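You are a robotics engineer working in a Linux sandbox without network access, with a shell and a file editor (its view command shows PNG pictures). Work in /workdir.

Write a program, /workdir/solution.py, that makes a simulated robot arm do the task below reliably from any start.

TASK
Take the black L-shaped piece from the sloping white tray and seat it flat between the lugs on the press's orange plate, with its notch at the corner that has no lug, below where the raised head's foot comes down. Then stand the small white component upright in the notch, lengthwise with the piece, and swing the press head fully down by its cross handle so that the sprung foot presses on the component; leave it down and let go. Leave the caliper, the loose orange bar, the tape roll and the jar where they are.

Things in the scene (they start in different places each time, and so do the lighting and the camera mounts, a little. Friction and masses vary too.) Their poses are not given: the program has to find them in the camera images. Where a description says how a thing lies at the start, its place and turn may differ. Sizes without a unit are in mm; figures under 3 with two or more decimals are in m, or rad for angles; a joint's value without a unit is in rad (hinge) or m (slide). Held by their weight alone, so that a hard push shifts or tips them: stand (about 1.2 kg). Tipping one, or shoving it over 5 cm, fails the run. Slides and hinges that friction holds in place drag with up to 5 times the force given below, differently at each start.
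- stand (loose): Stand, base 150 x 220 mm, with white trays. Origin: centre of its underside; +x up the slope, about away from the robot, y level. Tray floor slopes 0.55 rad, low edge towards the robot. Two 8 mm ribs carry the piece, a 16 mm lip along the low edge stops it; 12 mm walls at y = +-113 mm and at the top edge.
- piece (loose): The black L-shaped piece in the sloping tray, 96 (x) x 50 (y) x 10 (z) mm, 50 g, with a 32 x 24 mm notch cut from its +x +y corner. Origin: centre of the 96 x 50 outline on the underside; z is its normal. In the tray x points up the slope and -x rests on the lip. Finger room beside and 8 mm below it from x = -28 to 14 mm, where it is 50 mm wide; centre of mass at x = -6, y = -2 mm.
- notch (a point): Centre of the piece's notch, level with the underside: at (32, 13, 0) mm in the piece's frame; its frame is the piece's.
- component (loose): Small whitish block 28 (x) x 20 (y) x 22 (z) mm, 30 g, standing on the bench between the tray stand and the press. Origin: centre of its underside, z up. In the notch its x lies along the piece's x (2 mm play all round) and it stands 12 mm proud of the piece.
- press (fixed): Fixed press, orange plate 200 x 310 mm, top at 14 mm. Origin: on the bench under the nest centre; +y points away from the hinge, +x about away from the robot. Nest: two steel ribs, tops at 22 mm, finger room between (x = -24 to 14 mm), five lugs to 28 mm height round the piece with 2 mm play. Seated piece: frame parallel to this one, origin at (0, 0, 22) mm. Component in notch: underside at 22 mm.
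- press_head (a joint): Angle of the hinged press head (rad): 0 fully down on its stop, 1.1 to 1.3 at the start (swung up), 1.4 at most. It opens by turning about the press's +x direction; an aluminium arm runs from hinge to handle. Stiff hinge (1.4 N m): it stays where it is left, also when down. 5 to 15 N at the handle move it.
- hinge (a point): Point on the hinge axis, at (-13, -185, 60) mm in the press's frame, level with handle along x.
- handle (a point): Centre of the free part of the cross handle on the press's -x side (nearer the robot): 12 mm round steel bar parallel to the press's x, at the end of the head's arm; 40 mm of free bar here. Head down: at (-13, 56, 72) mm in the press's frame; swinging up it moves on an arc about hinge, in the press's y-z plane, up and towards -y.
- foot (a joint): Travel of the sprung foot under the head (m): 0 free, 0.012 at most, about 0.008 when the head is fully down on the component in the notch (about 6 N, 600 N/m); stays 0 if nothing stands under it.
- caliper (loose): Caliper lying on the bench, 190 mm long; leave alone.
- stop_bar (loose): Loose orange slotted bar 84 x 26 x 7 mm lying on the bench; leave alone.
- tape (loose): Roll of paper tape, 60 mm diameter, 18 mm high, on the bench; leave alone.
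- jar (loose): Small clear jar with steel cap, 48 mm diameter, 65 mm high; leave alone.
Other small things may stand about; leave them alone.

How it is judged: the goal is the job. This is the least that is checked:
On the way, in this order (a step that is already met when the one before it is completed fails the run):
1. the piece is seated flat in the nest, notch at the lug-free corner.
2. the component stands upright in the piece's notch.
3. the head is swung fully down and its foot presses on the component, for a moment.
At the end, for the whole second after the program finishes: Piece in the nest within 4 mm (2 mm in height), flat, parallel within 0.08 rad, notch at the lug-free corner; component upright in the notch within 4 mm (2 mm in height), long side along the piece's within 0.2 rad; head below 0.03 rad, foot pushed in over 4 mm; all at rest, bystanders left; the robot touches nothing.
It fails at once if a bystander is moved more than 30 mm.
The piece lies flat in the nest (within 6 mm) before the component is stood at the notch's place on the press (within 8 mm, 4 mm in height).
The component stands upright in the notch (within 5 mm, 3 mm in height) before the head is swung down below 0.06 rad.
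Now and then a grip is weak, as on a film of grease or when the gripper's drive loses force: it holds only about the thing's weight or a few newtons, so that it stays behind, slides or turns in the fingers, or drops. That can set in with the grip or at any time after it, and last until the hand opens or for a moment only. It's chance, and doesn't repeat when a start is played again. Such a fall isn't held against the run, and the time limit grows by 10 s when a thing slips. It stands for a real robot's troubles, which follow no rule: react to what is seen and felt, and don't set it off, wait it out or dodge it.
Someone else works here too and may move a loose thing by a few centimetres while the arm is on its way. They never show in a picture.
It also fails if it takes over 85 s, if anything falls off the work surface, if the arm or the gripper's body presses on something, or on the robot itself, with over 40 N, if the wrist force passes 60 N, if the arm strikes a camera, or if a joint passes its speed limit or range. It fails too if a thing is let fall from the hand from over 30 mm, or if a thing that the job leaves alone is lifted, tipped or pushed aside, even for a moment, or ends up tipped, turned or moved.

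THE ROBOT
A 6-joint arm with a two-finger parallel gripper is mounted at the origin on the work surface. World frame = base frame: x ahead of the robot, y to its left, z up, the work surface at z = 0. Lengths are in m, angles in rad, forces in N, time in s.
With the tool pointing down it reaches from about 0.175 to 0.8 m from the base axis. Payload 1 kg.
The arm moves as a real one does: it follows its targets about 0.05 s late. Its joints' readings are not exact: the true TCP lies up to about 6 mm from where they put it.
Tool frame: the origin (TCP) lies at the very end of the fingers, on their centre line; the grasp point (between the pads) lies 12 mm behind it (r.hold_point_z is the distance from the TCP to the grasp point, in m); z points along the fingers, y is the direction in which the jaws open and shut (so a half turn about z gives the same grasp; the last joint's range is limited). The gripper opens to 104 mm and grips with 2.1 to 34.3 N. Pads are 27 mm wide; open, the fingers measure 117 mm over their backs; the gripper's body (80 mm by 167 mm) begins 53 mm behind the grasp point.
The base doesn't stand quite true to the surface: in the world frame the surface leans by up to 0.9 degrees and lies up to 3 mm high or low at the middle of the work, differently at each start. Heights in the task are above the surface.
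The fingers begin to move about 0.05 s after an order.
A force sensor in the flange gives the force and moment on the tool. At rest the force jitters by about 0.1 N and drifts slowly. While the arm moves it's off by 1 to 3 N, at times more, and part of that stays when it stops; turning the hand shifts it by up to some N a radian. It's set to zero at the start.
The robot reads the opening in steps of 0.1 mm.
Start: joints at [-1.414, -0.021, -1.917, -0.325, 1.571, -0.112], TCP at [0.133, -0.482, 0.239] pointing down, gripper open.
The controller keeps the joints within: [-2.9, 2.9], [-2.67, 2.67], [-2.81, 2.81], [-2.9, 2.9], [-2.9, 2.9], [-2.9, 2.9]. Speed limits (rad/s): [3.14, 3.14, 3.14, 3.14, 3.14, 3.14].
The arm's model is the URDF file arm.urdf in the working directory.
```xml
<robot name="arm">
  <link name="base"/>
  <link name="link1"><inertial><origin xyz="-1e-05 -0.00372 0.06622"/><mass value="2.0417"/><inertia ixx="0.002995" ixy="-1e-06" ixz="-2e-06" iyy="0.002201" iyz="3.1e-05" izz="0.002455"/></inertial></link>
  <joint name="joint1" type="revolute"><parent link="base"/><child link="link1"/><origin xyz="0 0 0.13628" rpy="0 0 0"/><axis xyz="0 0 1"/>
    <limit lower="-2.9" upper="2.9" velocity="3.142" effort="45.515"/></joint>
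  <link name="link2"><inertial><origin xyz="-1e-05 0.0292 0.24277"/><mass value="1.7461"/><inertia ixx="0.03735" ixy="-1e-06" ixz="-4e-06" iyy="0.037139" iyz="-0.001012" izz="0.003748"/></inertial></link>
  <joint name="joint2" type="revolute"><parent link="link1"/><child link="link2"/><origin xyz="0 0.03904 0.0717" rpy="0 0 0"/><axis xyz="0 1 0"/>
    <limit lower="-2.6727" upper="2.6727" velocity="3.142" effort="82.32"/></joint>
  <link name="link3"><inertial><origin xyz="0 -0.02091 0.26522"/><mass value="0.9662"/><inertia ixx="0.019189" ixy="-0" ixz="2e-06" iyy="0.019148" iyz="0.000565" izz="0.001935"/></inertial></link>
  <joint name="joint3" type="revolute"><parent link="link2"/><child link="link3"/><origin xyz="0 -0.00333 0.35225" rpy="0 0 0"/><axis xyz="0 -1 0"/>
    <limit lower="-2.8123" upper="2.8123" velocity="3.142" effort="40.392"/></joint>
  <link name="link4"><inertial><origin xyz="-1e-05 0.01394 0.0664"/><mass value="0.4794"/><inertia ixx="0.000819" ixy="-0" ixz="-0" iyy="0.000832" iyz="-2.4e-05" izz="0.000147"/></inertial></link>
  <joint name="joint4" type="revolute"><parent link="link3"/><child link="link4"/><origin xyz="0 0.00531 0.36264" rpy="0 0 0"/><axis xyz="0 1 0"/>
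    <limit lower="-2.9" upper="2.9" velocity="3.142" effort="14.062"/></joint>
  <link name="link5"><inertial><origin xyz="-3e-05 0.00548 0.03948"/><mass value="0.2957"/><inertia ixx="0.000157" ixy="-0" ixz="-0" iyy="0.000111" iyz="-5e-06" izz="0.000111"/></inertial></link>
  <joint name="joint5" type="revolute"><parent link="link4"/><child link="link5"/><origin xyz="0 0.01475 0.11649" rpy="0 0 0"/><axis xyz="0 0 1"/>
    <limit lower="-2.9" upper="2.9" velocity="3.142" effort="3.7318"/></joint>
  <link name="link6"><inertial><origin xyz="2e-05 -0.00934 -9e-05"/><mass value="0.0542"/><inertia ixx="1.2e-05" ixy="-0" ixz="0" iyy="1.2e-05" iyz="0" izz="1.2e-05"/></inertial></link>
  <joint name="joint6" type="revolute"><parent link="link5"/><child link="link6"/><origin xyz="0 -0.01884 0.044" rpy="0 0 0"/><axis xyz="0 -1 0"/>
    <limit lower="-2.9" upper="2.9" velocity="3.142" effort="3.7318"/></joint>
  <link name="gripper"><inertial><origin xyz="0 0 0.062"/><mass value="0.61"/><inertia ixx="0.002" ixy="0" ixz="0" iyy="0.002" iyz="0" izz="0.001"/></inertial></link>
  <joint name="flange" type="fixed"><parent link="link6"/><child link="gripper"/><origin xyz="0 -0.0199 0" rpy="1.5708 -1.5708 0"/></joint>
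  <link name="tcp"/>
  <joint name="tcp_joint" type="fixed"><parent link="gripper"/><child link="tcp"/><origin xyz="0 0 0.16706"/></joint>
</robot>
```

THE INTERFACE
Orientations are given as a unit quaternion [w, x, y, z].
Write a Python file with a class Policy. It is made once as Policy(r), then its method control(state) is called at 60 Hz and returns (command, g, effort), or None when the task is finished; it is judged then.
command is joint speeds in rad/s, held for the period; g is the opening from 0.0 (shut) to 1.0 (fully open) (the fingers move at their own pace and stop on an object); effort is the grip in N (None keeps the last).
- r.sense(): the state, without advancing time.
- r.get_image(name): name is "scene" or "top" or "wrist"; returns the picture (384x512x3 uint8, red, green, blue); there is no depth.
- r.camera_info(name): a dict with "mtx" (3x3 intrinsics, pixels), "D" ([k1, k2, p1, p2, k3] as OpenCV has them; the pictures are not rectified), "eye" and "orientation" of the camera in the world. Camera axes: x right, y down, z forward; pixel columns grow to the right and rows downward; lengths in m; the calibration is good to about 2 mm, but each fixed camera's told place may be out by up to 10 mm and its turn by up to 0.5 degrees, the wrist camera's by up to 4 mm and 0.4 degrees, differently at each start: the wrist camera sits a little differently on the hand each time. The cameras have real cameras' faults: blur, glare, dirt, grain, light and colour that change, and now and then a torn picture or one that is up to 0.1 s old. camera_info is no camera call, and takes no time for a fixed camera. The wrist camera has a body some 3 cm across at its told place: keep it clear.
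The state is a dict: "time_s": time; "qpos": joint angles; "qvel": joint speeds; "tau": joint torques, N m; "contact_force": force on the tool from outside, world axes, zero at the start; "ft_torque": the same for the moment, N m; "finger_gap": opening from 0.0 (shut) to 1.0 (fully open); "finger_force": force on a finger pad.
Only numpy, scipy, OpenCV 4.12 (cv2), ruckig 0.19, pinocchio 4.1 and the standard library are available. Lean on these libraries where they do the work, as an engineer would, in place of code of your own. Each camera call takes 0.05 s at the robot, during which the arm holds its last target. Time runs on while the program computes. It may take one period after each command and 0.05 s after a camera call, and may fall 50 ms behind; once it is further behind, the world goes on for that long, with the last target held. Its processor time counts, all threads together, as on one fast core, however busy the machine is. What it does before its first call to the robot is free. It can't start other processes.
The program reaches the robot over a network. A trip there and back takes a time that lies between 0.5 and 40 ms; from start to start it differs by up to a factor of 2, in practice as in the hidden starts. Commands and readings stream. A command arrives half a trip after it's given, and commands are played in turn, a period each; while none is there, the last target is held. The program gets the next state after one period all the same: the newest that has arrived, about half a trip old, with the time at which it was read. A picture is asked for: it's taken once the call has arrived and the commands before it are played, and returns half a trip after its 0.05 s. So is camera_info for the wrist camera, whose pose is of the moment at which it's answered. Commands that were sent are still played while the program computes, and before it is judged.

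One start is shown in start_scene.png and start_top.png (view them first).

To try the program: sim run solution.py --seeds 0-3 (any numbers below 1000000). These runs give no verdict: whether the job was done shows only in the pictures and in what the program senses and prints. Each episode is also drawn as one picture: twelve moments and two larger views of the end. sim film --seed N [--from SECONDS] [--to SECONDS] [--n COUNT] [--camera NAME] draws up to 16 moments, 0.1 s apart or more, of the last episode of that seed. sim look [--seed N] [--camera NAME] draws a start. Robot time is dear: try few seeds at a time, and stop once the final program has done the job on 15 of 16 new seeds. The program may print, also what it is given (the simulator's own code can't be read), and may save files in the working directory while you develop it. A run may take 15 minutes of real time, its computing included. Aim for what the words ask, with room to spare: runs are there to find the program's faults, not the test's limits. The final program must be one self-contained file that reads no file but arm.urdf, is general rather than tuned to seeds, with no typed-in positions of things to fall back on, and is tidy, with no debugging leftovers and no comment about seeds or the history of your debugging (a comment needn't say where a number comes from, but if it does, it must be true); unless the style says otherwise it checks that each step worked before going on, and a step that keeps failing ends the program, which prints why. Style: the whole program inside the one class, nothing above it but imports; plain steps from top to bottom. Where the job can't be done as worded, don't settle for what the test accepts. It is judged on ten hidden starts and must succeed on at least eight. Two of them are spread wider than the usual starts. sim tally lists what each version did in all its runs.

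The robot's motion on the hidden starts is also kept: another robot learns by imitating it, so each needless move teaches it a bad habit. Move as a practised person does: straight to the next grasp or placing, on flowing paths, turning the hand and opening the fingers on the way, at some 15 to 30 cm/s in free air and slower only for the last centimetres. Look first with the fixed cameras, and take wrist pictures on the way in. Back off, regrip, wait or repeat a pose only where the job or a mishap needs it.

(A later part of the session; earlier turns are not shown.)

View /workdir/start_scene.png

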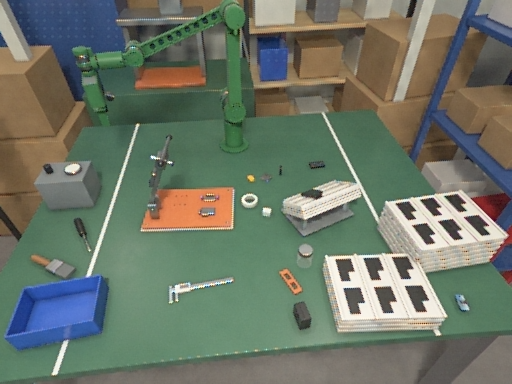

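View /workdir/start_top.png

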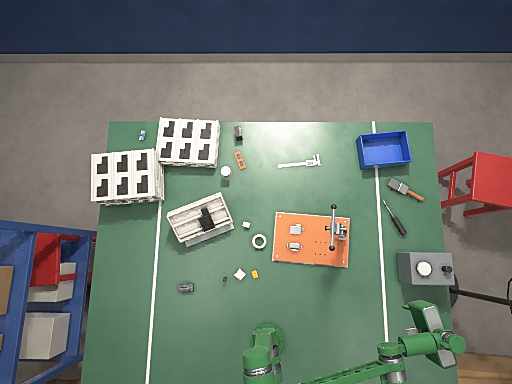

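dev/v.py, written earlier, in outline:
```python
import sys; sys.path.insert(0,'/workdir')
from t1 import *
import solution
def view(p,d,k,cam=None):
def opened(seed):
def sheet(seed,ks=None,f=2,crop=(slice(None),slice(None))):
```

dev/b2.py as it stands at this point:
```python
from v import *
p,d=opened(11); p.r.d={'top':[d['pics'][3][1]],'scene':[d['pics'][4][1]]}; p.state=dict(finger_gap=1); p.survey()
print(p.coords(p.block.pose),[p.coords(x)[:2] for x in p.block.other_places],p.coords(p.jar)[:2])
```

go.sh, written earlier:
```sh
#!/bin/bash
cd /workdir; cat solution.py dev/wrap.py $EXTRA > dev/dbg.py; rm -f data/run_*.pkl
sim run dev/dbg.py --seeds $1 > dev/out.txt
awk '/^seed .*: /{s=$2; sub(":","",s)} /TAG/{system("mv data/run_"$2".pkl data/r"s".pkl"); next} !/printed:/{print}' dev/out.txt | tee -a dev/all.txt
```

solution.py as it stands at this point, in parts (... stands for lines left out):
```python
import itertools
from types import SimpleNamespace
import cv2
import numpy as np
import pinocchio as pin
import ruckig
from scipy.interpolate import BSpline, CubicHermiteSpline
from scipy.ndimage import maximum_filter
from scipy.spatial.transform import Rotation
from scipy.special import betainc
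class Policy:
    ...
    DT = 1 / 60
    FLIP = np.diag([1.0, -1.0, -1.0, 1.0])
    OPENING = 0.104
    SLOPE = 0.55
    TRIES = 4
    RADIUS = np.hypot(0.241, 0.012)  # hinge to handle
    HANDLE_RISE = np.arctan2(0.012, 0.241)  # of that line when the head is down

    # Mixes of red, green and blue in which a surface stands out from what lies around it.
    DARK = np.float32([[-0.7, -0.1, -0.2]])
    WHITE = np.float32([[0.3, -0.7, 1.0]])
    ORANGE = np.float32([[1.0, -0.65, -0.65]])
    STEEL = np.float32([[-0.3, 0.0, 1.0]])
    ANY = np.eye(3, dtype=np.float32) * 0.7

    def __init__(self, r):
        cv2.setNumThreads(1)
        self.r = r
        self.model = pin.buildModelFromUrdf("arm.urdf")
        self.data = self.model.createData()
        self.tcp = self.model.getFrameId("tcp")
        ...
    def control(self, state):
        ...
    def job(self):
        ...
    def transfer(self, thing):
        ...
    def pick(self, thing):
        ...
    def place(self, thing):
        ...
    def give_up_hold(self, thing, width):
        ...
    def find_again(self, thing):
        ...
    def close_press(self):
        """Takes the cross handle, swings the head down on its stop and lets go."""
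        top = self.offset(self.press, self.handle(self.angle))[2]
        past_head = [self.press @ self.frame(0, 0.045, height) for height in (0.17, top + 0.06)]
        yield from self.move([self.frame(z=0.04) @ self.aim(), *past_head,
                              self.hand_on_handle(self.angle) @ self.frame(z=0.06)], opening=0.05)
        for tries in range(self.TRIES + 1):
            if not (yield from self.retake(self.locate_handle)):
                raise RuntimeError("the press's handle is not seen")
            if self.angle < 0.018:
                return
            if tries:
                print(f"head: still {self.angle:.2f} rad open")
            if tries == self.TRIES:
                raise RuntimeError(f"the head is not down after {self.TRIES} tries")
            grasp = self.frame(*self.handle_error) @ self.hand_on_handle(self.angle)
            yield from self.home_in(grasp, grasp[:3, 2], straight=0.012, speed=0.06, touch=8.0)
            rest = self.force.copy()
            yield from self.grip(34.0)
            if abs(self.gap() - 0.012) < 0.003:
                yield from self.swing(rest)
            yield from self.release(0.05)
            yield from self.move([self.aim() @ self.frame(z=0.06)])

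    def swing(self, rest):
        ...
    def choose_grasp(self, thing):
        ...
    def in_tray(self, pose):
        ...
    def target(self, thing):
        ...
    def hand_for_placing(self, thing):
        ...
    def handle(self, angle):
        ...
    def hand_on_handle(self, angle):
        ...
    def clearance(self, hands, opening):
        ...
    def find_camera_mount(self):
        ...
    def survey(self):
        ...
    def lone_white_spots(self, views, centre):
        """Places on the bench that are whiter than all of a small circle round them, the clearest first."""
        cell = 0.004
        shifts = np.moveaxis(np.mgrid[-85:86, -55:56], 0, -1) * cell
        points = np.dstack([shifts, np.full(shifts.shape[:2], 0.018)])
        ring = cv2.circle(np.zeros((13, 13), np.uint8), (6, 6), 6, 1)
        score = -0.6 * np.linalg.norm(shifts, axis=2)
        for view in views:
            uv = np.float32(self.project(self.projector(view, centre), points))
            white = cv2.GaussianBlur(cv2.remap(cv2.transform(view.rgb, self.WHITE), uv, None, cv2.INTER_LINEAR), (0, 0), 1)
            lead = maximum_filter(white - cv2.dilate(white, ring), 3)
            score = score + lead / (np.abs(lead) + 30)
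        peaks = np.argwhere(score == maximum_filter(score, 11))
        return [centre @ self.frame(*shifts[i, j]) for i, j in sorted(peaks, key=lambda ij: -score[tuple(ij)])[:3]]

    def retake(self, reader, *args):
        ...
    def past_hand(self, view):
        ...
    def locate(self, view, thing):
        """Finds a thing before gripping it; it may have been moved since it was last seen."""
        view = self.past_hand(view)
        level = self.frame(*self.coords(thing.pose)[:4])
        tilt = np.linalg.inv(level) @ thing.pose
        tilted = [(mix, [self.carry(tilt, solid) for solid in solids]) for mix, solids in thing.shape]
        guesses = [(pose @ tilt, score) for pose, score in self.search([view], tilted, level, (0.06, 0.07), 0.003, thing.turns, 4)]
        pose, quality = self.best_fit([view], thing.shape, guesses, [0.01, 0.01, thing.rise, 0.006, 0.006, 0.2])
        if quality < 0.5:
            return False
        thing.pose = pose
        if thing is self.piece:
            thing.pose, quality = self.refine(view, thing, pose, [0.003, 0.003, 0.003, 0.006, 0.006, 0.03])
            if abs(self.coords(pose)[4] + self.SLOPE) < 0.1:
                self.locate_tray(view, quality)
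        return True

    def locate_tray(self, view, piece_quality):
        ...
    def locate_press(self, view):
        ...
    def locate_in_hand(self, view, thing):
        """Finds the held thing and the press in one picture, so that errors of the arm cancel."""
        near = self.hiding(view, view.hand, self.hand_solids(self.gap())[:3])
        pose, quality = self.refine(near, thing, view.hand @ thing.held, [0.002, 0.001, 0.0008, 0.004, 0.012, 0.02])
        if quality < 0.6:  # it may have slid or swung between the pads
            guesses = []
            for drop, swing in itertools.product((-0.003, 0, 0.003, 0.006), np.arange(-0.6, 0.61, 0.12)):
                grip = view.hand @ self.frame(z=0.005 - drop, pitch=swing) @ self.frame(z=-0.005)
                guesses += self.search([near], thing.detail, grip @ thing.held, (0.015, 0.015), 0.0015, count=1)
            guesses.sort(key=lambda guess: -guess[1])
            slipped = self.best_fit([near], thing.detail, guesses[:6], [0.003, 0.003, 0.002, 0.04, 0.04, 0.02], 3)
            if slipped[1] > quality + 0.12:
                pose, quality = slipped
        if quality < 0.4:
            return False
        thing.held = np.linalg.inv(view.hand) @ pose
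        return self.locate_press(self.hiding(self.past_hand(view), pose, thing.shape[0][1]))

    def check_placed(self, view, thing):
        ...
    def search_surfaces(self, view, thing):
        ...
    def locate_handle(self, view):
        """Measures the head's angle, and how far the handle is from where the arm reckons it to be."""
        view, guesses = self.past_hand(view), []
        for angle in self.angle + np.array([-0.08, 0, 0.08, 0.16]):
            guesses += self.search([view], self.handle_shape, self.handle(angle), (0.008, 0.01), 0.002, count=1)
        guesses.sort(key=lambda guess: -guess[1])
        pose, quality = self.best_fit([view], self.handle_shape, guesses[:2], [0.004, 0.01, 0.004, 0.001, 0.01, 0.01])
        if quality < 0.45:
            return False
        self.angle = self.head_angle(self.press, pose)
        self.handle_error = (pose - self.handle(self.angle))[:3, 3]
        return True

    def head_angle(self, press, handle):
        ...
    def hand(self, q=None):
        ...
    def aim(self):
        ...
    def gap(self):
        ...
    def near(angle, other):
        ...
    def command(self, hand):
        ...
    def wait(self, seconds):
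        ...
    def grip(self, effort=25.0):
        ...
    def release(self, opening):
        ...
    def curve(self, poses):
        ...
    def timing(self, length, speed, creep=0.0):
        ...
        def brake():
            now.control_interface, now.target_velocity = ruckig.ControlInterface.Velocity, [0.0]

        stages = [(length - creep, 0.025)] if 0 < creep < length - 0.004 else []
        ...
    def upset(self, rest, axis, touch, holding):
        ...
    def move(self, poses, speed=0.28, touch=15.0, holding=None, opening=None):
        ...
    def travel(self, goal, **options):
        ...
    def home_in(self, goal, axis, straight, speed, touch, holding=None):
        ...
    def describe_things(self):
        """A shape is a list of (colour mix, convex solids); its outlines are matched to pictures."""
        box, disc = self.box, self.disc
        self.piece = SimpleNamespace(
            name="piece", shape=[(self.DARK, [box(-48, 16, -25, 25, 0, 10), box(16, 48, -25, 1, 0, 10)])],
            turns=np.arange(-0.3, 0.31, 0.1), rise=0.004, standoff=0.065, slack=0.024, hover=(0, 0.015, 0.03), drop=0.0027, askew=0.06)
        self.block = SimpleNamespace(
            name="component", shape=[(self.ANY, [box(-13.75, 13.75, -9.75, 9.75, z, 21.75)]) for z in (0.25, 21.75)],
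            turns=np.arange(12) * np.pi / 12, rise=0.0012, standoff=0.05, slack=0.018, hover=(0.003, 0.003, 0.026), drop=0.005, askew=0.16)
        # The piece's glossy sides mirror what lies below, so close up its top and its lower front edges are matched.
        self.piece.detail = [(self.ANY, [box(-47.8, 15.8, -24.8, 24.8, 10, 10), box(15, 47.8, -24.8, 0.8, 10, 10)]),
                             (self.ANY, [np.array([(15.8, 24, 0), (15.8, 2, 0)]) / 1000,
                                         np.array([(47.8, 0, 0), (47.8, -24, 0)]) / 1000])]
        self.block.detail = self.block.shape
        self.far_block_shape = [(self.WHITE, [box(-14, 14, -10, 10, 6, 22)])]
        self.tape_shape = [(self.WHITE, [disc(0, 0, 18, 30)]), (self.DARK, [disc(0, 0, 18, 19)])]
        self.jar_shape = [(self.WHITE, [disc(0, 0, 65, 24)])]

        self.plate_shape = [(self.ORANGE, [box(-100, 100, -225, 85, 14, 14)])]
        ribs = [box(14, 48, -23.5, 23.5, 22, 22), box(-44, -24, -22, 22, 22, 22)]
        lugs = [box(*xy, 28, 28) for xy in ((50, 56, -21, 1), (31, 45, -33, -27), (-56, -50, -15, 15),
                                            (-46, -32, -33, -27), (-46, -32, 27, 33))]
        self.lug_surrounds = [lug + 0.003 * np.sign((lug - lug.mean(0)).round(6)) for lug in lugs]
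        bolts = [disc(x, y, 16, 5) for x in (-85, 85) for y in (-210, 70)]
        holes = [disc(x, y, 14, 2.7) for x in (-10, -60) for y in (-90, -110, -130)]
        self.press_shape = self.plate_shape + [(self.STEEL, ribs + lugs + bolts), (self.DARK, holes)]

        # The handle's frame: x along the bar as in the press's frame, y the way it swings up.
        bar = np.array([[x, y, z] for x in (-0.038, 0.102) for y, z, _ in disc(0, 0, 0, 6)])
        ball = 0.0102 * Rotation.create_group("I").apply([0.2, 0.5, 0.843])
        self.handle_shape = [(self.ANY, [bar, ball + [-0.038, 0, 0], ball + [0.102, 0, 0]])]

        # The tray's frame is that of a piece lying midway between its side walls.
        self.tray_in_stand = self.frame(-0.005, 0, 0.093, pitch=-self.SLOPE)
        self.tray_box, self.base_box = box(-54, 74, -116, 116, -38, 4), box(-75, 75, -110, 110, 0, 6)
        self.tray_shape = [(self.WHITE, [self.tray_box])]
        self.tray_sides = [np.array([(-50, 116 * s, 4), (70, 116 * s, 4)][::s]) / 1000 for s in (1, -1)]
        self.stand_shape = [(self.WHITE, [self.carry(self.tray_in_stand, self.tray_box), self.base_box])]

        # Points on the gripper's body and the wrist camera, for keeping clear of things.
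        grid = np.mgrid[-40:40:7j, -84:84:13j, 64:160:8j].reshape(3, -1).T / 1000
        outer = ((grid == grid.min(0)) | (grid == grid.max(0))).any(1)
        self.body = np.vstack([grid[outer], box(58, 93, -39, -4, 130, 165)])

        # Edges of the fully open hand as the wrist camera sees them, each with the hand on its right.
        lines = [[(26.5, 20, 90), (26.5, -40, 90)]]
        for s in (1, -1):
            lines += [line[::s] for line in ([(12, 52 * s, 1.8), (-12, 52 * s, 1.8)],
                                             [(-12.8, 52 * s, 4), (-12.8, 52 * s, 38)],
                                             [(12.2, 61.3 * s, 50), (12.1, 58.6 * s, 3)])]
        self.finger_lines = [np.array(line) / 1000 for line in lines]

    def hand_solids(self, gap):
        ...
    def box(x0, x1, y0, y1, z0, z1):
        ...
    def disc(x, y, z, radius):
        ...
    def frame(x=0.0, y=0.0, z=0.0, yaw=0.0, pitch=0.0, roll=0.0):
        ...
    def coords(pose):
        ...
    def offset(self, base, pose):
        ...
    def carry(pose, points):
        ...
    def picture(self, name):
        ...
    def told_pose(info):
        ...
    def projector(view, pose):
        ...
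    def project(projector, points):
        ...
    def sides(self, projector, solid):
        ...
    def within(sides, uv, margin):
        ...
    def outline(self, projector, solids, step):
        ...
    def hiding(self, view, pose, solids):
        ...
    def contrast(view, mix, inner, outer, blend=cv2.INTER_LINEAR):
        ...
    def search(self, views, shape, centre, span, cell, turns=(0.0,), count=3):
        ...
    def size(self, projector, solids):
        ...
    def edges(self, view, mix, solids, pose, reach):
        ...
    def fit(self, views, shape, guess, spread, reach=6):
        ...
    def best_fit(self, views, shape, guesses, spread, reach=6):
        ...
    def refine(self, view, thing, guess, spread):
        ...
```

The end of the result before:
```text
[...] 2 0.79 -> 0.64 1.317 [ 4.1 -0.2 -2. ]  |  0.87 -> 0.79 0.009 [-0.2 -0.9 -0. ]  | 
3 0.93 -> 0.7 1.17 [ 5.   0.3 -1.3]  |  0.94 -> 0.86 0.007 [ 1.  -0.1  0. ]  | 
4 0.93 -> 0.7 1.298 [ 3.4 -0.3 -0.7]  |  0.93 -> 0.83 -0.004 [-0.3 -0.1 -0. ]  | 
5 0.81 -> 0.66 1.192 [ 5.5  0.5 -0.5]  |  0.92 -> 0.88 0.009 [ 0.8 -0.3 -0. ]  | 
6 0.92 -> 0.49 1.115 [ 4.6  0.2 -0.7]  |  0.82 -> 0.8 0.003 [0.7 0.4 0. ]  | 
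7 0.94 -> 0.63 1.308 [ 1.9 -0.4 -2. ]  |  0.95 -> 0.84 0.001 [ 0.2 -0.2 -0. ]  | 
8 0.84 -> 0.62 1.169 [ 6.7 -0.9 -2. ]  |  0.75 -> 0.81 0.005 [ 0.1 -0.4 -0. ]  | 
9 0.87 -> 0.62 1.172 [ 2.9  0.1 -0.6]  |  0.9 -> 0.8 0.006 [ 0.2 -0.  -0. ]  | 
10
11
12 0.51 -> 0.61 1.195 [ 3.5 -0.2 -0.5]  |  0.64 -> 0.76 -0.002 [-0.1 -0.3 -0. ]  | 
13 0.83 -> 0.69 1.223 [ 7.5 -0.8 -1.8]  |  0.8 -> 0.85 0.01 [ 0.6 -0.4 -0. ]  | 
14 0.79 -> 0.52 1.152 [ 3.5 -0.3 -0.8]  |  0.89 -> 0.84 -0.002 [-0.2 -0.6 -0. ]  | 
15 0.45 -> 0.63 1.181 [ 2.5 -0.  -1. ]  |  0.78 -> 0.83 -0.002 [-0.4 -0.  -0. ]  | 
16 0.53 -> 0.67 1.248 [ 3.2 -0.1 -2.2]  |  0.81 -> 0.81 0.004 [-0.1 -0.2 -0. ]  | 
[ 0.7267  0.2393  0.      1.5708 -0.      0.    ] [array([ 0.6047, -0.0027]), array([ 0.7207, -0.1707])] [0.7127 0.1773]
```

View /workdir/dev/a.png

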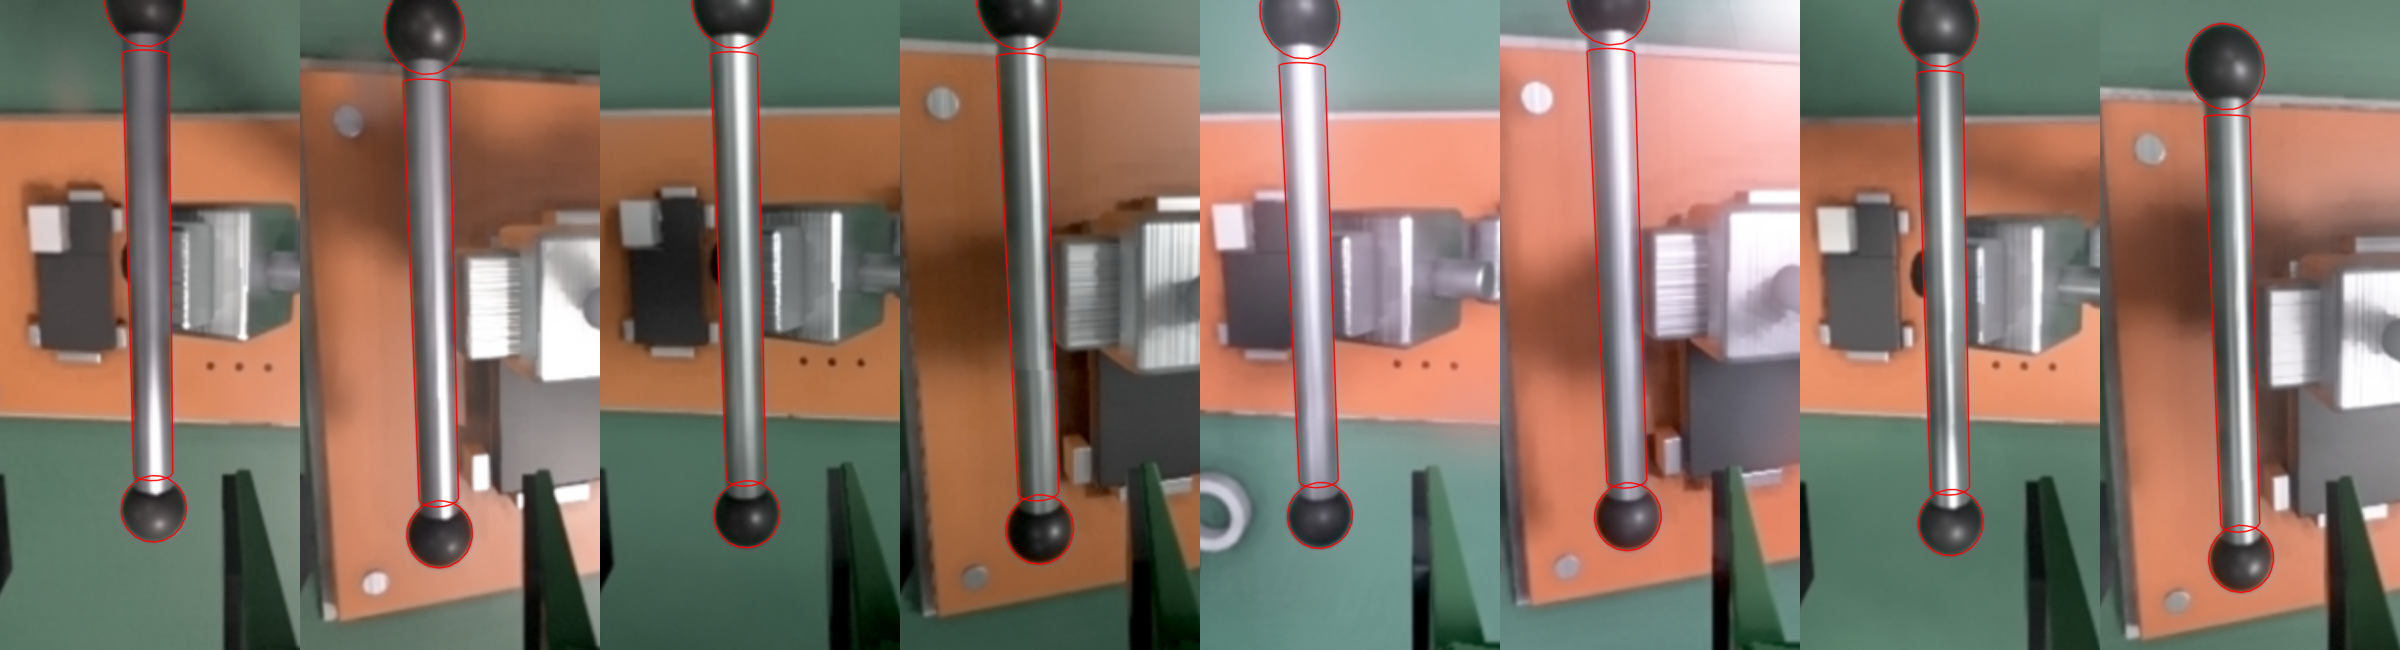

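```bash
cd /workdir; python - <<'E'
s=open('solution.py').read()
def sub(a,b,new):
    global s
    i=s.index(a); j=s.index(b,i); s=s[:i]+new+s[j:]
def rep(a,b):
    global s
    assert a in s,a; s=s.replace(a,b)
sub("        bar = np.array([[x, y, z]","        # The tray's frame",'''        ball = np.vstack([disc(0, 0, 10.1 * np.sin(a), 10.1 * np.cos(a)) for a in np.linspace(-1.4, 1.4, 9)])
        bar = [np.array([(x, 6 * s, 0) for x in xs]) / 1000 for xs in ((-26, 8), (58, 90)) for s in (1, -1)]
        self.handle_shape = [(self.DARK, [ball + [-0.038, 0, 0], ball + [0.102, 0, 0]]), (self.HUE, bar)]

''')
rep("    ANY = np.eye(3, dtype=np.float32) * 0.7\n","    ANY = np.float32(0.7 * np.eye(3))  # any change of colour or brightness\n    HUE = np.float32(1.5 * np.eye(3) - 0.5)  # any change of colour alone\n")
rep("(0.008, 0.01), 0.002, count=1)","(0.012, 0.01), 0.002, count=1)")
rep("if quality < 0.45:\n            return False\n        self.angle","if quality < 0.4:\n            return False\n        self.angle")
rep("self.hand_on_handle(self.angle) @ self.frame(z=0.06)]","self.hand_on_handle(self.angle) @ self.frame(0.01, 0, 0.06)]")
rep("self.aim() @ self.frame(z=0.06)])","self.aim() @ self.frame(0.008, 0, 0.06)])")
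rep("        score = -0.6 * np.linalg.norm(shifts, axis=2)\n","""        half_way = abs(self.stand[1, 3] - self.press[1, 3]) / 2
        score = -0.5 * np.abs(shifts[..., 0]) - 0.4 * (shifts[..., 1] / half_way) ** 4
""")
rep("score = score + lead / (np.abs(lead) + 30)","score = score + np.maximum(lead / (np.abs(lead) + 30), -0.15)  # glare in one picture must not veto")
rep("        return [centre @ self.frame(*shifts[i, j])","        self.SC=sorted(score[tuple(peaks.T)])[::-1][:2]\n        return [centre @ self.frame(*shifts[i, j])")
rep("        if quality < 0.5:\n            return False\n        thing.pose = pose","        if quality < thing.sure:\n            return False\n        thing.pose = pose")
rep("rise=0.004","sure=0.55, rise=0.004"); rep("rise=0.0012","sure=0.68, rise=0.0012")
rep("            now.control_interface, now.target_velocity = ruckig.ControlInterface.Velocity, [0.0]\n","            now.control_interface, now.target_velocity = ruckig.ControlInterface.Velocity, [0.0]\n            now.max_acceleration, now.max_jerk = [1.5], [15.0]\n")
open('solution.py','w').write(s)
E
cd dev; cat > b2.py <<'E'
from v import *
import glob
def go(tag,p):
    p.state=dict(finger_gap=1); p.survey(); print(tag,p.coords(p.block.pose)[[0,1,3]].round(2),np.round(p.SC,2),p.coords(p.block.other_places[0])[:2].round(2),round(p.angle,2),end=' | ')
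for s in range(24):
    for j in range(3):
        d=load(f'st{s}'); p=solution.Policy(R({n:[d[n][j]] for n in('top','scene')})); p.lens={n:d[n+'_i'] for n in('top','scene')}; go(s,p)
    print()
for k in (1,3):
    p,d=opened(11); p.r.d={'top':[d['pics'][k][1]],'scene':[d['pics'][k+1][1]]}; go(11,p)
E
python b2.py
```

```text
0 [0.62 0.08 2.62] [1.31 0.75] [0.27 0.13] 1.13 | 0 [0.62 0.08 2.36] [1.3  0.75] [0.27 0.13] 1.13 | 0 [0.62 0.08 2.62] [1.3  0.76] [0.27 0.13] 1.13 | 
1 [ 0.64 -0.01  2.36] [1.3 0.9] [0.27 0.13] 1.29 | 1 [ 0.64 -0.01  2.36] [1.3  0.89] [0.26 0.13] 1.29 | 1 [ 0.64 -0.01  2.36] [1.3  0.88] [0.26 0.13] 1.27 | 
2 [0.63 0.01 0.52] [1.33 0.56] [ 0.52 -0.18] 1.3 | 2 [0.63 0.01 0.52] [1.33 0.54] [ 0.52 -0.18] 1.3 | 2 [0.63 0.01 0.52] [1.34 0.61] [ 0.52 -0.18] 1.3 | 
3 [0.7  0.02 1.83] [1.2  0.61] [0.26 0.12] 1.29 | 3 [0.7  0.02 1.83] [1.22 0.63] [0.26 0.12] 1.29 | 3 [0.7  0.02 1.83] [1.22 0.6 ] [0.26 0.12] 1.29 | 
4 [0.51 0.09 0.26] [1.32 0.48] [ 0.51 -0.11] 1.15 | 4 [0.51 0.09 0.26] [1.32 0.49] [ 0.51 -0.11] 1.15 | 4 [0.51 0.09 0.26] [1.32 0.48] [ 0.51 -0.11] 1.15 | 
5 [0.58 0.05 0.79] [1.26 0.84] [0.27 0.12] 1.19 | 5 [0.58 0.05 0.79] [1.25 0.76] [0.27 0.12] 1.19 | 5 [0.58 0.05 0.79] [1.25 0.85] [0.27 0.12] 1.19 | 
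6 [0.64 0.08 0.52] [1.15 0.74] [0.26 0.11] 1.11 | 6 [0.64 0.08 0.79] [1.15 0.71] [0.26 0.11] 1.1 | 6 [0.64 0.08 0.79] [1.15 0.7 ] [0.26 0.11] 1.1 | 
7 [ 0.65 -0.07  0.  ] [1.17 0.5 ] [0.27 0.12] 1.31 | 7 [ 0.65 -0.07  0.  ] [1.17 0.49] [0.27 0.12] 1.31 | 7 [ 0.65 -0.07  0.  ] [1.17 0.5 ] [0.27 0.12] 1.31 | 
8 [0.47 0.01 2.36] [1.39 0.46] [ 0.55 -0.14] 1.15 | 8 [0.47 0.01 2.36] [1.36 0.47] [0.45 0.19] 1.15 | 8 [0.47 0.01 2.36] [1.37 0.45] [0.45 0.19] 1.15 | 
9 [0.45 0.03 2.09] [1.27 0.61] [0.27 0.13] 1.16 | 9 [0.45 0.03 2.09] [1.27 0.58] [0.28 0.13] 1.16 | 9 [0.44 0.03 1.83] [1.3  0.59] [0.27 0.13] 1.15 | 
10 [ 0.46 -0.01  2.09] [1.34 0.7 ] [0.27 0.13] 1.14 | 10 [ 0.46 -0.01  2.09] [1.34 0.68] [ 0.55 -0.19] 1.14 | 10 [ 0.46 -0.01  2.09] [1.35 0.68] [ 0.55 -0.19] 1.14 | 
11 [ 0.61 -0.01  2.36] [0.99 0.75] [0.72 0.23] 1.22 | 11 [ 0.61 -0.    2.09] [0.91 0.46] [0.72 0.23] 1.2 | 11 [ 0.61 -0.01  2.09] [0.79 0.58] [0.72 0.23] 1.22 | 
12 [0.63 0.03 2.09] [1.3  0.53] [ 0.39 -0.05] 1.19 | 12 [0.63 0.03 2.09] [1.31 0.49] [ 0.39 -0.05] 1.19 | 12 [0.63 0.03 2.09] [1.31 0.51] [ 0.39 -0.05] 1.19 | 
13 [0.69 0.07 0.52] [1.31 0.68] [ 0.61 -0.09] 1.2 | 13 [0.69 0.07 0.52] [1.32 0.7 ] [ 0.61 -0.09] 1.2 | 13 [0.69 0.07 0.52] [1.31 0.68] [ 0.61 -0.09] 1.2 | 
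14 [0.65 0.02 0.79] [1.23 0.48] [ 0.52 -0.13] 1.14 | 14 [0.65 0.02 0.79] [1.2  0.37] [0.28 0.12] 1.15 | 14 [0.64 0.02 0.79] [1.25 0.48] [0.27 0.12] 1.14 | 
15 [0.63 0.03 0.52] [1.25 0.36] [ 0.38 -0.02] 1.2 | 15 [0.63 0.03 0.26] [1.25 0.37] [ 0.38 -0.02] 1.2 | 15 [0.63 0.03 0.26] [1.25 0.37] [ 0.38 -0.02] 1.2 | 
16 [0.4  0.15 2.88] [1.32 0.45] [0.29 0.09] 1.24 | 16 [0.4  0.16 2.62] [1.32 0.42] [0.29 0.1 ] 1.24 | 16 [0.4  0.15 2.88] [1.32 0.42] [0.29 0.1 ] 1.24 | 
17 [0.65 0.   2.88] [1.29 0.33] [ 0.4  -0.04] 1.24 | 17 [0.65 0.   0.26] [1.29 0.3 ] [ 0.4  -0.04] 1.22 | 17 [0.65 0.01 2.88] [1.28 0.33] [ 0.4  -0.04] 1.22 | 
18 [ 0.5  -0.05  1.31] [1.13 0.42] [0.46 0.25] 1.25 | 18 [ 0.51 -0.05  1.57] [1.15 0.4 ] [0.46 0.25] 1.25 | 18 [ 0.5  -0.05  1.31] [1.15 0.43] [0.46 0.25] 1.25 | 
19 [ 0.62 -0.03  2.09] [1.28 0.47] [0.28 0.11] 1.19 | 19 [ 0.62 -0.03  2.09] [1.28 0.46] [0.28 0.12] 1.19 | 19 [ 0.62 -0.03  2.09] [1.27 0.46] [0.28 0.11] 1.19 | 
20 [ 0.59 -0.03  0.26] [1.31 0.85] [ 0.53 -0.16] 1.26 | 20 [ 0.59 -0.02  0.26] [1.27 0.84] [ 0.53 -0.16] 1.26 | 20 [ 0.59 -0.02  0.  ] [1.23 0.84] [ 0.53 -0.16] 1.26 | 
21 [ 0.66 -0.    0.26] [1.15 0.35] [0.27 0.12] 1.15 | 21 [ 0.66 -0.    0.26] [1.15 0.36] [0.27 0.12] 1.15 | 21 [ 0.66 -0.    0.26] [1.15 0.36] [0.27 0.12] 1.15 | 
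22 [ 0.59 -0.02  0.  ] [1.19 0.76] [ 0.42 -0.16] 1.2 | 22 [ 0.59 -0.02  0.  ] [1.21 0.76] [ 0.42 -0.16] 1.2 | 22 [ 0.59 -0.02  0.  ] [1.18 0.75] [ 0.42 -0.16] 1.2 | 
23 [0.61 0.03 2.62] [1.31 0.7 ] [0.26 0.11] 1.19 | 23 [0.61 0.03 2.62] [1.31 0.72] [0.26 0.11] 1.18 | 23 [0.61 0.02 2.62] [1.29 0.66] [0.26 0.11] 1.19 | 
11 [ 0.61 -0.    2.09] [1.12 0.59] [0.72 0.23] 1.2 | 11 [ 0.61 -0.    2.36] [0.84 0.73] [0.72 0.23] 1.22 |
```

```bash
cd /workdir && cat -n solution.py | sed -n 1,400p
```

```bash
cd /workdir && cat -n solution.py | sed -n 401,900p
```

```bash
cd /workdir && cat dev/go.sh dev/wrap.py dev/x1.py dev/v.py; sim tally; ls pics | tail
```

```text
     1	import itertools
     2	from types import SimpleNamespace
     3	
     4	import cv2
     5	import numpy as np
     6	import pinocchio as pin
     7	import ruckig
     8	from scipy.interpolate import BSpline, CubicHermiteSpline
     9	from scipy.ndimage import maximum_filter
    10	from scipy.spatial.transform import Rotation
    11	from scipy.special import betainc
    12	
    13	
    14	class Policy:
    15	    """Seats the piece, stands the component in its notch and swings the press head down.
    16	
    17	    Poses are 4x4 matrices in metres; shapes are written in millimetres. The "hand" frame is
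    18	    the tool frame turned over, so that a hand pointing straight down is parallel to the world:
    19	    z runs back along the fingers, the jaws move along y and the camera sits on the +x side.
    20	    """
    21	
    22	    DT = 1 / 60
    23	    FLIP = np.diag([1.0, -1.0, -1.0, 1.0])
    24	    OPENING = 0.104
    25	    SLOPE = 0.55
    26	    TRIES = 4
    27	    RADIUS = np.hypot(0.241, 0.012)  # hinge to handle
    28	    HANDLE_RISE = np.arctan2(0.012, 0.241)  # of that line when the head is down
    29	
    30	    # Mixes of red, green and blue in which a surface stands out from what lies around it.
    31	    DARK = np.float32([[-0.7, -0.1, -0.2]])
    32	    WHITE = np.float32([[0.3, -0.7, 1.0]])
    33	    ORANGE = np.float32([[1.0, -0.65, -0.65]])
    34	    STEEL = np.float32([[-0.3, 0.0, 1.0]])
    35	    ANY = np.float32(0.7 * np.eye(3))  # any change of colour or brightness
    36	    HUE = np.float32(1.5 * np.eye(3) - 0.5)  # any change of colour alone
    37	
    38	    def __init__(self, r):
    39	        cv2.setNumThreads(1)
    40	        self.r = r
    41	        self.model = pin.buildModelFromUrdf("arm.urdf")
    42	        self.data = self.model.createData()
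    43	        self.tcp = self.model.getFrameId("tcp")
    44	        self.describe_things()
    45	        self.maps = {}
    46	        self.force = np.zeros(3)
    47	        self.opening, self.effort = self.OPENING, 25.0
    48	        self.looks = 0
    49	        self.seat = self.frame(z=0.022)  # the piece's pose in the nest
    50	        self.steps = self.job()
    51	
    52	    def control(self, state):
    53	        self.state = state
    54	        self.force += 0.4 * (state["contact_force"] - self.force)
    55	        try:
    56	            return next(self.steps, None)
    57	        except RuntimeError as why:
    58	            print(f"Stopped: {why}")
    59	            return None
    60	
    61	    # ------------------------------------------------------------------ the job
    62	
    63	    def job(self):
    64	        self.q = np.array(self.state["qpos"])
    65	        self.lens = {name: self.r.camera_info(name) for name in ("wrist", "top", "scene")}
    66	        self.find_camera_mount()
    67	        self.survey()
    68	        yield from self.transfer(self.piece)
    69	        x, y, _, yaw = self.offset(self.press, self.block.pose)[:4]
    70	        self.block.pose = self.press @ self.frame(x, y, 0, yaw)  # the bench is now known best from the press
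    71	        yield from self.transfer(self.block)
    72	        yield from self.close_press()
    73	        print("Done: piece seated, component in the notch, head down.")
    74	
    75	    def transfer(self, thing):
    76	        """Picks a thing up and puts it in its place, from wherever a mishap leaves it."""
    77	        for _ in range(self.TRIES):
    78	            trouble = (yield from self.pick(thing)) or (yield from self.place(thing))
    79	            if not trouble:
    80	                return
    81	            print(f"{thing.name}: {trouble}")
    82	            if thing.lost:
    83	                yield from self.find_again(thing)
    84	        raise RuntimeError(f"the {thing.name} is not in place after {self.TRIES} tries")
    85	
    86	    def pick(self, thing):
    87	        """Leaves the thing in the fingers, its pose in the hand in thing.held; or returns what went wrong."""
    88	        grasp, width = self.choose_grasp(thing)
    89	        for _ in range(3):
    90	            yield from self.travel(grasp @ self.frame(z=thing.standoff), opening=width + thing.slack)
    91	            thing.lost = not (yield from self.retake(self.locate, thing))
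    92	            if thing.lost:
    93	                return "it is not where it was last seen"
    94	            grasp, width = self.choose_grasp(thing)
    95	            if np.hypot(*self.offset(grasp, self.hand())[:2]) < 0.06:
    96	                break
    97	        self.opening = width + thing.slack
    98	        yield from self.home_in(grasp, grasp[:3, 2], straight=0.02, speed=0.05, touch=5.0)
    99	        if self.offset(grasp, self.hand())[2] > 0.005:
   100	            return "the fingers met something on the way in"
   101	        yield from self.grip()
   102	        if abs(self.gap() - width) > 0.003:
   103	            trouble = f"the fingers shut to {self.gap() * 1000:.0f} mm instead of {width * 1000:.0f}"
   104	            yield from self.release(width + thing.slack)
   105	            return trouble
   106	        thing.held = np.linalg.inv(self.hand()) @ thing.pose
   107	        thing.held[1, 3] = 0.0
   108	        return None
   109	
   110	    def place(self, thing):
   111	        """Carries the held thing to its place and lets go; or returns what went wrong."""
   112	        width = self.gap()
   113	        hover = self.frame(*self.press[:3, :3] @ thing.hover) @ self.hand_for_placing(thing)
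   114	        ending = yield from self.travel(hover, holding=width)
   115	        for tries_left in (2, 1, 0):
   116	            if ending == "lost" or not (yield from self.retake(self.locate_in_hand, thing)):
   117	                return (yield from self.give_up_hold(thing, width))
   118	            goal = self.hand_for_placing(thing)
   119	            ending = yield from self.home_in(goal, self.press[:3, 2], straight=0.014, speed=0.022, touch=3.5, holding=width)
   120	            down = ending == "there" or self.hand()[2, 3] < goal[2, 3] + thing.drop
   121	            if down or not tries_left:
   122	                break
   123	            if ending == "touch":
   124	                print(f"{thing.name}: it touched down too high")
   125	                ending = yield from self.move([self.frame(z=0.012) @ self.aim()], holding=width)
   126	        yield from self.release(width + 0.018)
   127	        placed = yield from self.retake(self.check_placed, thing)
   128	        return None if placed and down else "it does not lie in its place"
   129	
   130	    def give_up_hold(self, thing, width):
   131	        """The thing has slipped: sets down whatever is still between the fingers, and notes where to look."""
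   132	        if self.gap() > 0.008:
   133	            self.lost_at = self.hand()
   134	            yield from self.move([self.frame(z=0.004 - self.aim()[2, 3]) @ self.aim()], speed=0.05, touch=3.5)
   135	            yield from self.release(min(self.gap() + 0.02, self.OPENING))
   136	        last = self.lost_at @ thing.held
   137	        thing.lost = np.linalg.norm((last - thing.pose)[:3, 3]) > 0.035
   138	        if thing.lost:
   139	            thing.pose = last
   140	        return "it slipped in the fingers"
   141	
   142	    def find_again(self, thing):
   143	        """Searches the surfaces from above: where the thing was lost, then at the other likely places."""
   144	        places = [thing.pose] + thing.other_places
   145	        for place in places:
   146	            yaw = self.coords(self.press)[3]
   147	            lookouts = [self.frame(*place[:2, 3], height, yaw) @ self.frame(-0.02, aside)
   148	                        for aside in (0, 0.03, 0.06, 0.1) for height in (0.12, 0.18)]
   149	            lookout = next((pose for pose in lookouts if self.clearance([pose], 0.09) > 0.02), lookouts[-1])
   150	            yield from self.travel(lookout, opening=0.09)
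   151	            if (yield from self.retake(self.search_surfaces, thing)):
   152	                return
   153	        raise RuntimeError(f"the {thing.name} cannot be found")
   154	
   155	    def close_press(self):
   156	        """Takes the cross handle, swings the head down on its stop and lets go."""
   157	        top = self.offset(self.press, self.handle(self.angle))[2]
   158	        past_head = [self.press @ self.frame(0, 0.045, height) for height in (0.17, top + 0.06)]
   159	        yield from self.move([self.frame(z=0.04) @ self.aim(), *past_head,
   160	                              self.hand_on_handle(self.angle) @ self.frame(0.01, 0, 0.06)], opening=0.05)
   161	        for tries in range(self.TRIES + 1):
   162	            if not (yield from self.retake(self.locate_handle)):
   163	                raise RuntimeError("the press's handle is not seen")
   164	            if self.angle < 0.018:
   165	                return
   166	            if tries:
   167	                print(f"head: still {self.angle:.2f} rad open")
   168	            if tries == self.TRIES:
   169	                raise RuntimeError(f"the head is not down after {self.TRIES} tries")
   170	            grasp = self.frame(*self.handle_error) @ self.hand_on_handle(self.angle)
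   171	            yield from self.home_in(grasp, grasp[:3, 2], straight=0.012, speed=0.06, touch=8.0)
   172	            rest = self.force.copy()
   173	            yield from self.grip(34.0)
   174	            if abs(self.gap() - 0.012) < 0.003:
   175	                yield from self.swing(rest)
   176	            yield from self.release(0.05)
   177	            yield from self.move([self.aim() @ self.frame(0.008, 0, 0.06)])
   178	
   179	    def swing(self, rest):
   180	        """Follows the handle's arc, giving way across it, until the head's stop is felt or the grip fails."""
   181	        start, give, drag = self.angle, np.zeros(3), 0.0
   182	        for s, _ in self.timing((start + 0.05) * self.RADIUS, speed=0.2, creep=0.02):
   183	            self.angle = start - s / self.RADIUS
   184	            axes = self.handle(self.angle)[:3, :3]
   185	            sideways, against, inward = (self.force - rest) @ axes
   186	            across = np.array([sideways, 0, inward])
   187	            give += axes @ (across - np.clip(across, -3, 3)) * 0.001 * self.DT
   188	            if self.angle > 0.05:
   189	                drag += 0.08 * (against - drag)
   190	            elif against > max(drag, 5) + 12:
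   191	                break
   192	            if np.linalg.norm(self.force - rest) > 42 or abs(self.gap() - 0.012) > 0.004:
   193	                break
   194	            error = self.handle_error * np.clip(self.angle / start, 0, 1) + give
   195	            yield self.command(self.frame(*error) @ self.hand_on_handle(self.angle))
   196	        self.angle = max(self.head_angle(self.press, self.hand() @ self.frame(z=0.013)), 0.0)
   197	        yield self.command(self.hand())
   198	
   199	    # ------------------------------------------------------------------ where things go
   200	
   201	    def choose_grasp(self, thing):
   202	        """The hand's pose for gripping, and the width between the pads."""
   203	        if thing is self.piece:
   204	            depth = -0.0035 if self.in_tray(thing.pose) else 0.0015
   205	            return thing.pose @ self.frame(-0.0055, 0, depth), 0.05
   206	        options = []
   207	        bearing, now = np.arctan2(thing.pose[1, 3], thing.pose[0, 3]), self.coords(self.aim())[3]
   208	        for quarter, lean in itertools.product(range(4), (0, 0.25, -0.25, 0.45, -0.45)):
   209	            # A leaning hand keeps the low corner of its pads above the top of the piece.
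   210	            corner, width = np.sign(lean) * 0.012, (0.02, 0.028)[quarter % 2]
   211	            grasp = (thing.pose @ self.frame(z=0.013, yaw=quarter * np.pi / 2)
   212	                     @ self.frame(corner - 0.016 * lean, pitch=lean) @ self.frame(-corner))
   213	            yaw = self.near(self.coords(grasp)[3], bearing)
   214	            if abs(yaw - bearing) < 2.4:
   215	                final = self.coords(self.press)[3] + quarter % 2 * np.pi / 2
   216	                cost = abs(yaw - now) + abs(yaw - final) + quarter % 2 + 8 * abs(lean)
   217	                options.append((cost, grasp, width))
   218	        best = (np.inf,)
   219	        for cost, grasp, width in sorted(options, key=lambda option: option[0]):
   220	            if cost < best[0]:
   221	                room = self.clearance([grasp, grasp @ self.frame(z=0.03)], width + thing.slack)
   222	                best = min(best, (cost + 600 * max(0, 0.012 - room), grasp, width), key=lambda option: option[0])
   223	        return best[1:]
   224	
   225	    def in_tray(self, pose):
   226	        x, y, z, yaw, pitch, roll = np.abs(self.offset(self.stand @ self.tray_in_stand, pose))
   227	        return x < 0.03 and y < 0.1 and z < 0.02 and max(yaw, pitch, roll) < 0.2
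   228	
   229	    def target(self, thing):
   230	        if thing is self.piece:
   231	            return self.press @ self.frame(z=0.022)
   232	        return self.press @ self.seat @ self.frame(0.0324, 0.0134)
   233	
   234	    def hand_for_placing(self, thing):
   235	        turns = (0,) if thing is self.piece else (0, np.pi)
   236	        hands = [self.target(thing) @ self.frame(yaw=turn) @ np.linalg.inv(thing.held) for turn in turns]
   237	        return min(hands, key=lambda hand: abs(self.offset(self.press, hand)[3] - 0.7))
   238	
   239	    def handle(self, angle):
   240	        hinge = self.press @ self.frame(0, -0.185, 0.06, roll=angle + self.HANDLE_RISE)
   241	        return hinge @ self.frame(y=self.RADIUS, roll=np.pi / 2)
   242	
   243	    def hand_on_handle(self, angle):
   244	        """The hand turns a little with the head, so that the pads never push wholly by friction."""
   245	        _, y, z = self.offset(self.press, self.handle(angle))[:3]
   246	        return self.press @ self.frame(-0.01, y, z, roll=0.35 * angle - 0.3) @ self.frame(z=-0.013)
   247	
   248	    def clearance(self, hands, opening):
   249	        """The least distance between the hand, at any of these poses, and what stands on the bench."""
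   250	        fingers = [(x, s * (opening / 2 + y), z) for x in (-0.0135, 0, 0.0135) for s in (-1, 1)
   251	                   for y, z in ((0, 0), (0.0065, 0), (0.008, 0.02), (0.01, 0.04), (0.035, 0.064))]
   252	        points = np.vstack([self.carry(hand, np.vstack([self.body, fingers])) for hand in hands])
   253	        handle = self.handle(self.angle)
   254	        obstacles = [(self.stand @ self.tray_in_stand, self.tray_box, 0), (self.stand, self.base_box, 0),
   255	                     (self.press, self.box(-102, 102, -227, 87, 0, 14), 0),
   256	                     (handle, self.box(-48, 112, -10, 10, -10, 10), 0), (handle, self.box(10, 54, -40, 36, 10, 250), 0),
   257	                     (self.tape, self.box(0, 0, 0, 0, 0, 18), 0.03), (self.jar, self.box(0, 0, 0, 0, 0, 65), 0.024)]
   258	        least = np.inf
   259	        for pose, corners, radius in obstacles:
   260	            local = self.carry(np.linalg.inv(pose), points)
   261	            out = np.maximum(corners[0] - local, local - corners[-1])
   262	            flat = np.hypot(*np.maximum(out[:, :2], 0).T) + np.minimum(np.maximum(out[:, 0], out[:, 1]), 0) - radius
   263	            least = min(least, np.maximum(flat, out[:, 2]).min())
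   264	        return least
   265	
   266	    # ------------------------------------------------------------------ finding things
   267	
   268	    def find_camera_mount(self):
   269	        """Corrects the wrist camera's told place on the hand from where it sees the fingers."""
   270	        told = np.linalg.inv(self.hand()) @ self.told_pose(self.lens["wrist"])
   271	        shape = [(self.DARK, [self.carry(np.linalg.inv(told), line) for line in self.finger_lines])]
   272	        for _ in range(3):
   273	            view = self.picture("wrist")
   274	            view.pose = np.eye(4)
   275	            guesses = self.search([view], shape, np.eye(4), (0.005, 0.005), 0.001, count=1)
   276	            shift, quality = self.best_fit([view], shape, guesses, [0.003] * 3 + [0.003] * 3)
   277	            if quality > 0.6:
   278	                break
   279	        self.mount = told @ np.linalg.inv(shift)
   280	
   281	    def survey(self):
   282	        """Finds everything roughly with the two fixed cameras."""
   283	        upright, ahead = [0.02, 0.02, 0.001, 0.001, 0.001, 0.1], self.frame(0.5)
   284	        for _ in range(3):
   285	            views = [self.picture("top"), self.picture("scene")]
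   286	            guesses = self.search(views, self.plate_shape, ahead, (0.3, 0.5), 0.025, np.arange(-0.6, 0.61, 0.15), 1)
   287	            plates = [self.best_fit([view], self.plate_shape, guesses, upright, 8) for view in views]
   288	            if min(quality for _, quality in plates) > 0.4:
   289	                break
   290	        if max(quality for _, quality in plates) < 0.4:
   291	            raise RuntimeError("the press is not seen")
   292	        x, y, _, yaw = np.average([self.coords(pose)[:4] for pose, _ in plates], 0, [q ** 2 for _, q in plates])
   293	        self.press = self.frame(x, y, 0, yaw)
   294	        for view, (pose, quality) in zip(views, plates):  # make the two cameras agree on the plate
   295	            if quality > 0.4:
   296	                view.pose = self.frame(*(self.press - pose)[:3, 3]) @ view.pose
   297	
   298	        # The stand: the white tray that shows a sloping piece to the camera above.
   299	        stands = []
   300	        for guess, score in self.search(views, self.stand_shape, ahead, (0.26, 0.56), 0.02, np.arange(-0.6, 1.01, 0.15), 4):
   301	            stand, quality = self.fit(views, self.stand_shape, guess, upright)
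   302	            (piece, match), = self.search(views[:1], self.piece.shape, stand @ self.tray_in_stand, (0.02, 0.088),
   303	                                          0.004, (-0.08, 0, 0.08), 1)
   304	            stands.append((score + quality + match, stand, piece))
   305	        _, self.stand, self.piece.pose = max(stands, key=lambda found: found[0])
   306	
   307	        between = self.frame(*(self.press + self.stand)[:2, 3] / 2)
   308	        self.tape = self.search(views, self.tape_shape, between, (0.28, 0.2), 0.008, count=1)[0][0]
   309	        self.jar = self.search(views, self.jar_shape, between, (0.4, 0.35), 0.008, count=1)[0][0]
   310	        spot, *self.block.other_places = self.lone_white_spots(views, between)
   311	        self.piece.other_places = [between, self.stand, self.press]
   312	        self.block.pose = self.search(views, self.far_block_shape, spot, (0.006, 0.006), 0.002,
   313	                                      np.arange(12) * np.pi / 12, 1)[0][0]
   314	        self.angle = 1.2
   315	        found = self.search(views, self.handle_shape, self.handle(self.angle), (0.009, 0.03), 0.003, count=1)
   316	        self.angle = self.head_angle(self.press, found[0][0])
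   317	
   318	    def lone_white_spots(self, views, centre):
   319	        """Places on the bench that are whiter than all of a small circle round them, the clearest first."""
   320	        cell = 0.004
   321	        shifts = np.moveaxis(np.mgrid[-85:86, -55:56], 0, -1) * cell
   322	        points = np.dstack([shifts, np.full(shifts.shape[:2], 0.018)])
   323	        ring = cv2.circle(np.zeros((13, 13), np.uint8), (6, 6), 6, 1)
   324	        half_way = abs(self.stand[1, 3] - self.press[1, 3]) / 2
   325	        score = -0.5 * np.abs(shifts[..., 0]) - 0.4 * (shifts[..., 1] / half_way) ** 4
   326	        for view in views:
   327	            uv = np.float32(self.project(self.projector(view, centre), points))
   328	            white = cv2.GaussianBlur(cv2.remap(cv2.transform(view.rgb, self.WHITE), uv, None, cv2.INTER_LINEAR), (0, 0), 1)
   329	            lead = maximum_filter(white - cv2.dilate(white, ring), 3)
   330	            score = score + np.maximum(lead / (np.abs(lead) + 30), -0.15)  # glare in one picture must not veto
   331	        peaks = np.argwhere(score == maximum_filter(score, 11))
   332	        self.SC=sorted(score[tuple(peaks.T)])[::-1][:2]
   333	        return [centre @ self.frame(*shifts[i, j]) for i, j in sorted(peaks, key=lambda ij: -score[tuple(ij)])[:3]]
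   334	
   335	    def retake(self, reader, *args):
   336	        """Takes a wrist picture and has it read; takes another if it is torn or unclear."""
   337	        for _ in range(2):
   338	            yield from self.wait(0.1)
   339	            before = np.array(self.state["qpos"])
   340	            view = self.picture("wrist")
   341	            self.state = self.r.sense()
   342	            view.hand = self.hand((before + self.state["qpos"]) / 2)
   343	            view.pose = view.hand @ self.mount
   344	            # At rest the joints show how far their targets lie from the ones reckoned here.
   345	            self.looks += 1
   346	            self.q += (self.state["qpos"] - self.q) / min(self.looks, 6)
   347	            if reader(view, *args):
   348	                return True
   349	        return False
   350	
   351	    def past_hand(self, view):
   352	        return self.hiding(view, view.hand, self.hand_solids(self.gap()))
   353	
   354	    def locate(self, view, thing):
   355	        """Finds a thing before gripping it; it may have been moved since it was last seen."""
   356	        view = self.past_hand(view)
   357	        level = self.frame(*self.coords(thing.pose)[:4])
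   358	        tilt = np.linalg.inv(level) @ thing.pose
   359	        tilted = [(mix, [self.carry(tilt, solid) for solid in solids]) for mix, solids in thing.shape]
   360	        guesses = [(pose @ tilt, score) for pose, score in self.search([view], tilted, level, (0.06, 0.07), 0.003, thing.turns, 4)]
   361	        pose, quality = self.best_fit([view], thing.shape, guesses, [0.01, 0.01, thing.rise, 0.006, 0.006, 0.2])
   362	        if quality < thing.sure:
   363	            return False
   364	        thing.pose = pose
   365	        if thing is self.piece:
   366	            thing.pose, quality = self.refine(view, thing, pose, [0.003, 0.003, 0.003, 0.006, 0.006, 0.03])
   367	            if abs(self.coords(pose)[4] + self.SLOPE) < 0.1:
   368	                self.locate_tray(view, quality)
   369	        return True
   370	
   371	    def locate_tray(self, view, piece_quality):
   372	        """Finds the tray round the piece. Its wide rim tells the piece's height better than the piece does."""
   373	        _, y, _, yaw = self.offset(self.stand @ self.tray_in_stand, self.piece.pose)[:4]
   374	        middle = self.piece.pose @ self.frame(yaw=-yaw if abs(yaw) > 0.2 else 0) @ self.frame(y=-y)
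   375	        guesses = [guess for side in self.tray_sides
   376	                   for guess in self.search([view], [(self.WHITE, [side])], middle, (0, 0.06), 0.002, count=2)]
   377	        tray, quality = self.best_fit([view], self.tray_shape, guesses, [0.004, 0.005, 0.004, 0.005, 0.005, 0.04], 8)
   378	        if quality < 0.6:
   379	            return
   380	        self.stand = tray @ np.linalg.inv(self.tray_in_stand)
   381	        eye = self.offset(tray, view.pose)[:3]
   382	        x, y, z, yaw = self.offset(tray, self.piece.pose)[:4]
   383	        on_ribs = eye + ([x, y, z] - eye) * (0.0005 - eye[2]) / (z - eye[2])
   384	        pose, quality = self.refine(view, self.piece, tray @ self.frame(*on_ribs, yaw),
   385	                                    [0.003, 0.003, 0.0005, 0.002, 0.002, 0.03])
   386	        if quality > piece_quality - 0.2:
   387	            self.piece.pose = pose
   388	
   389	    def locate_press(self, view):
   390	        spread = [0.01, 0.01, 0.005, 0.01, 0.01, 0.03]
   391	        guesses = self.search([view], self.press_shape, self.press, (0.024, 0.024), 0.003, (-0.025, 0, 0.025), 1)
   392	        press, quality = self.best_fit([view], self.press_shape, guesses, spread, 8)
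   393	        if quality > 0.45:
   394	            self.press = press
   395	        return quality > 0.45
   396	
   397	    def locate_in_hand(self, view, thing):
   398	        """Finds the held thing and the press in one picture, so that errors of the arm cancel."""
   399	        near = self.hiding(view, view.hand, self.hand_solids(self.gap())[:3])
   400	        pose, quality = self.refine(near, thing, view.hand @ thing.held, [0.002, 0.001, 0.0008, 0.004, 0.012, 0.02])
```

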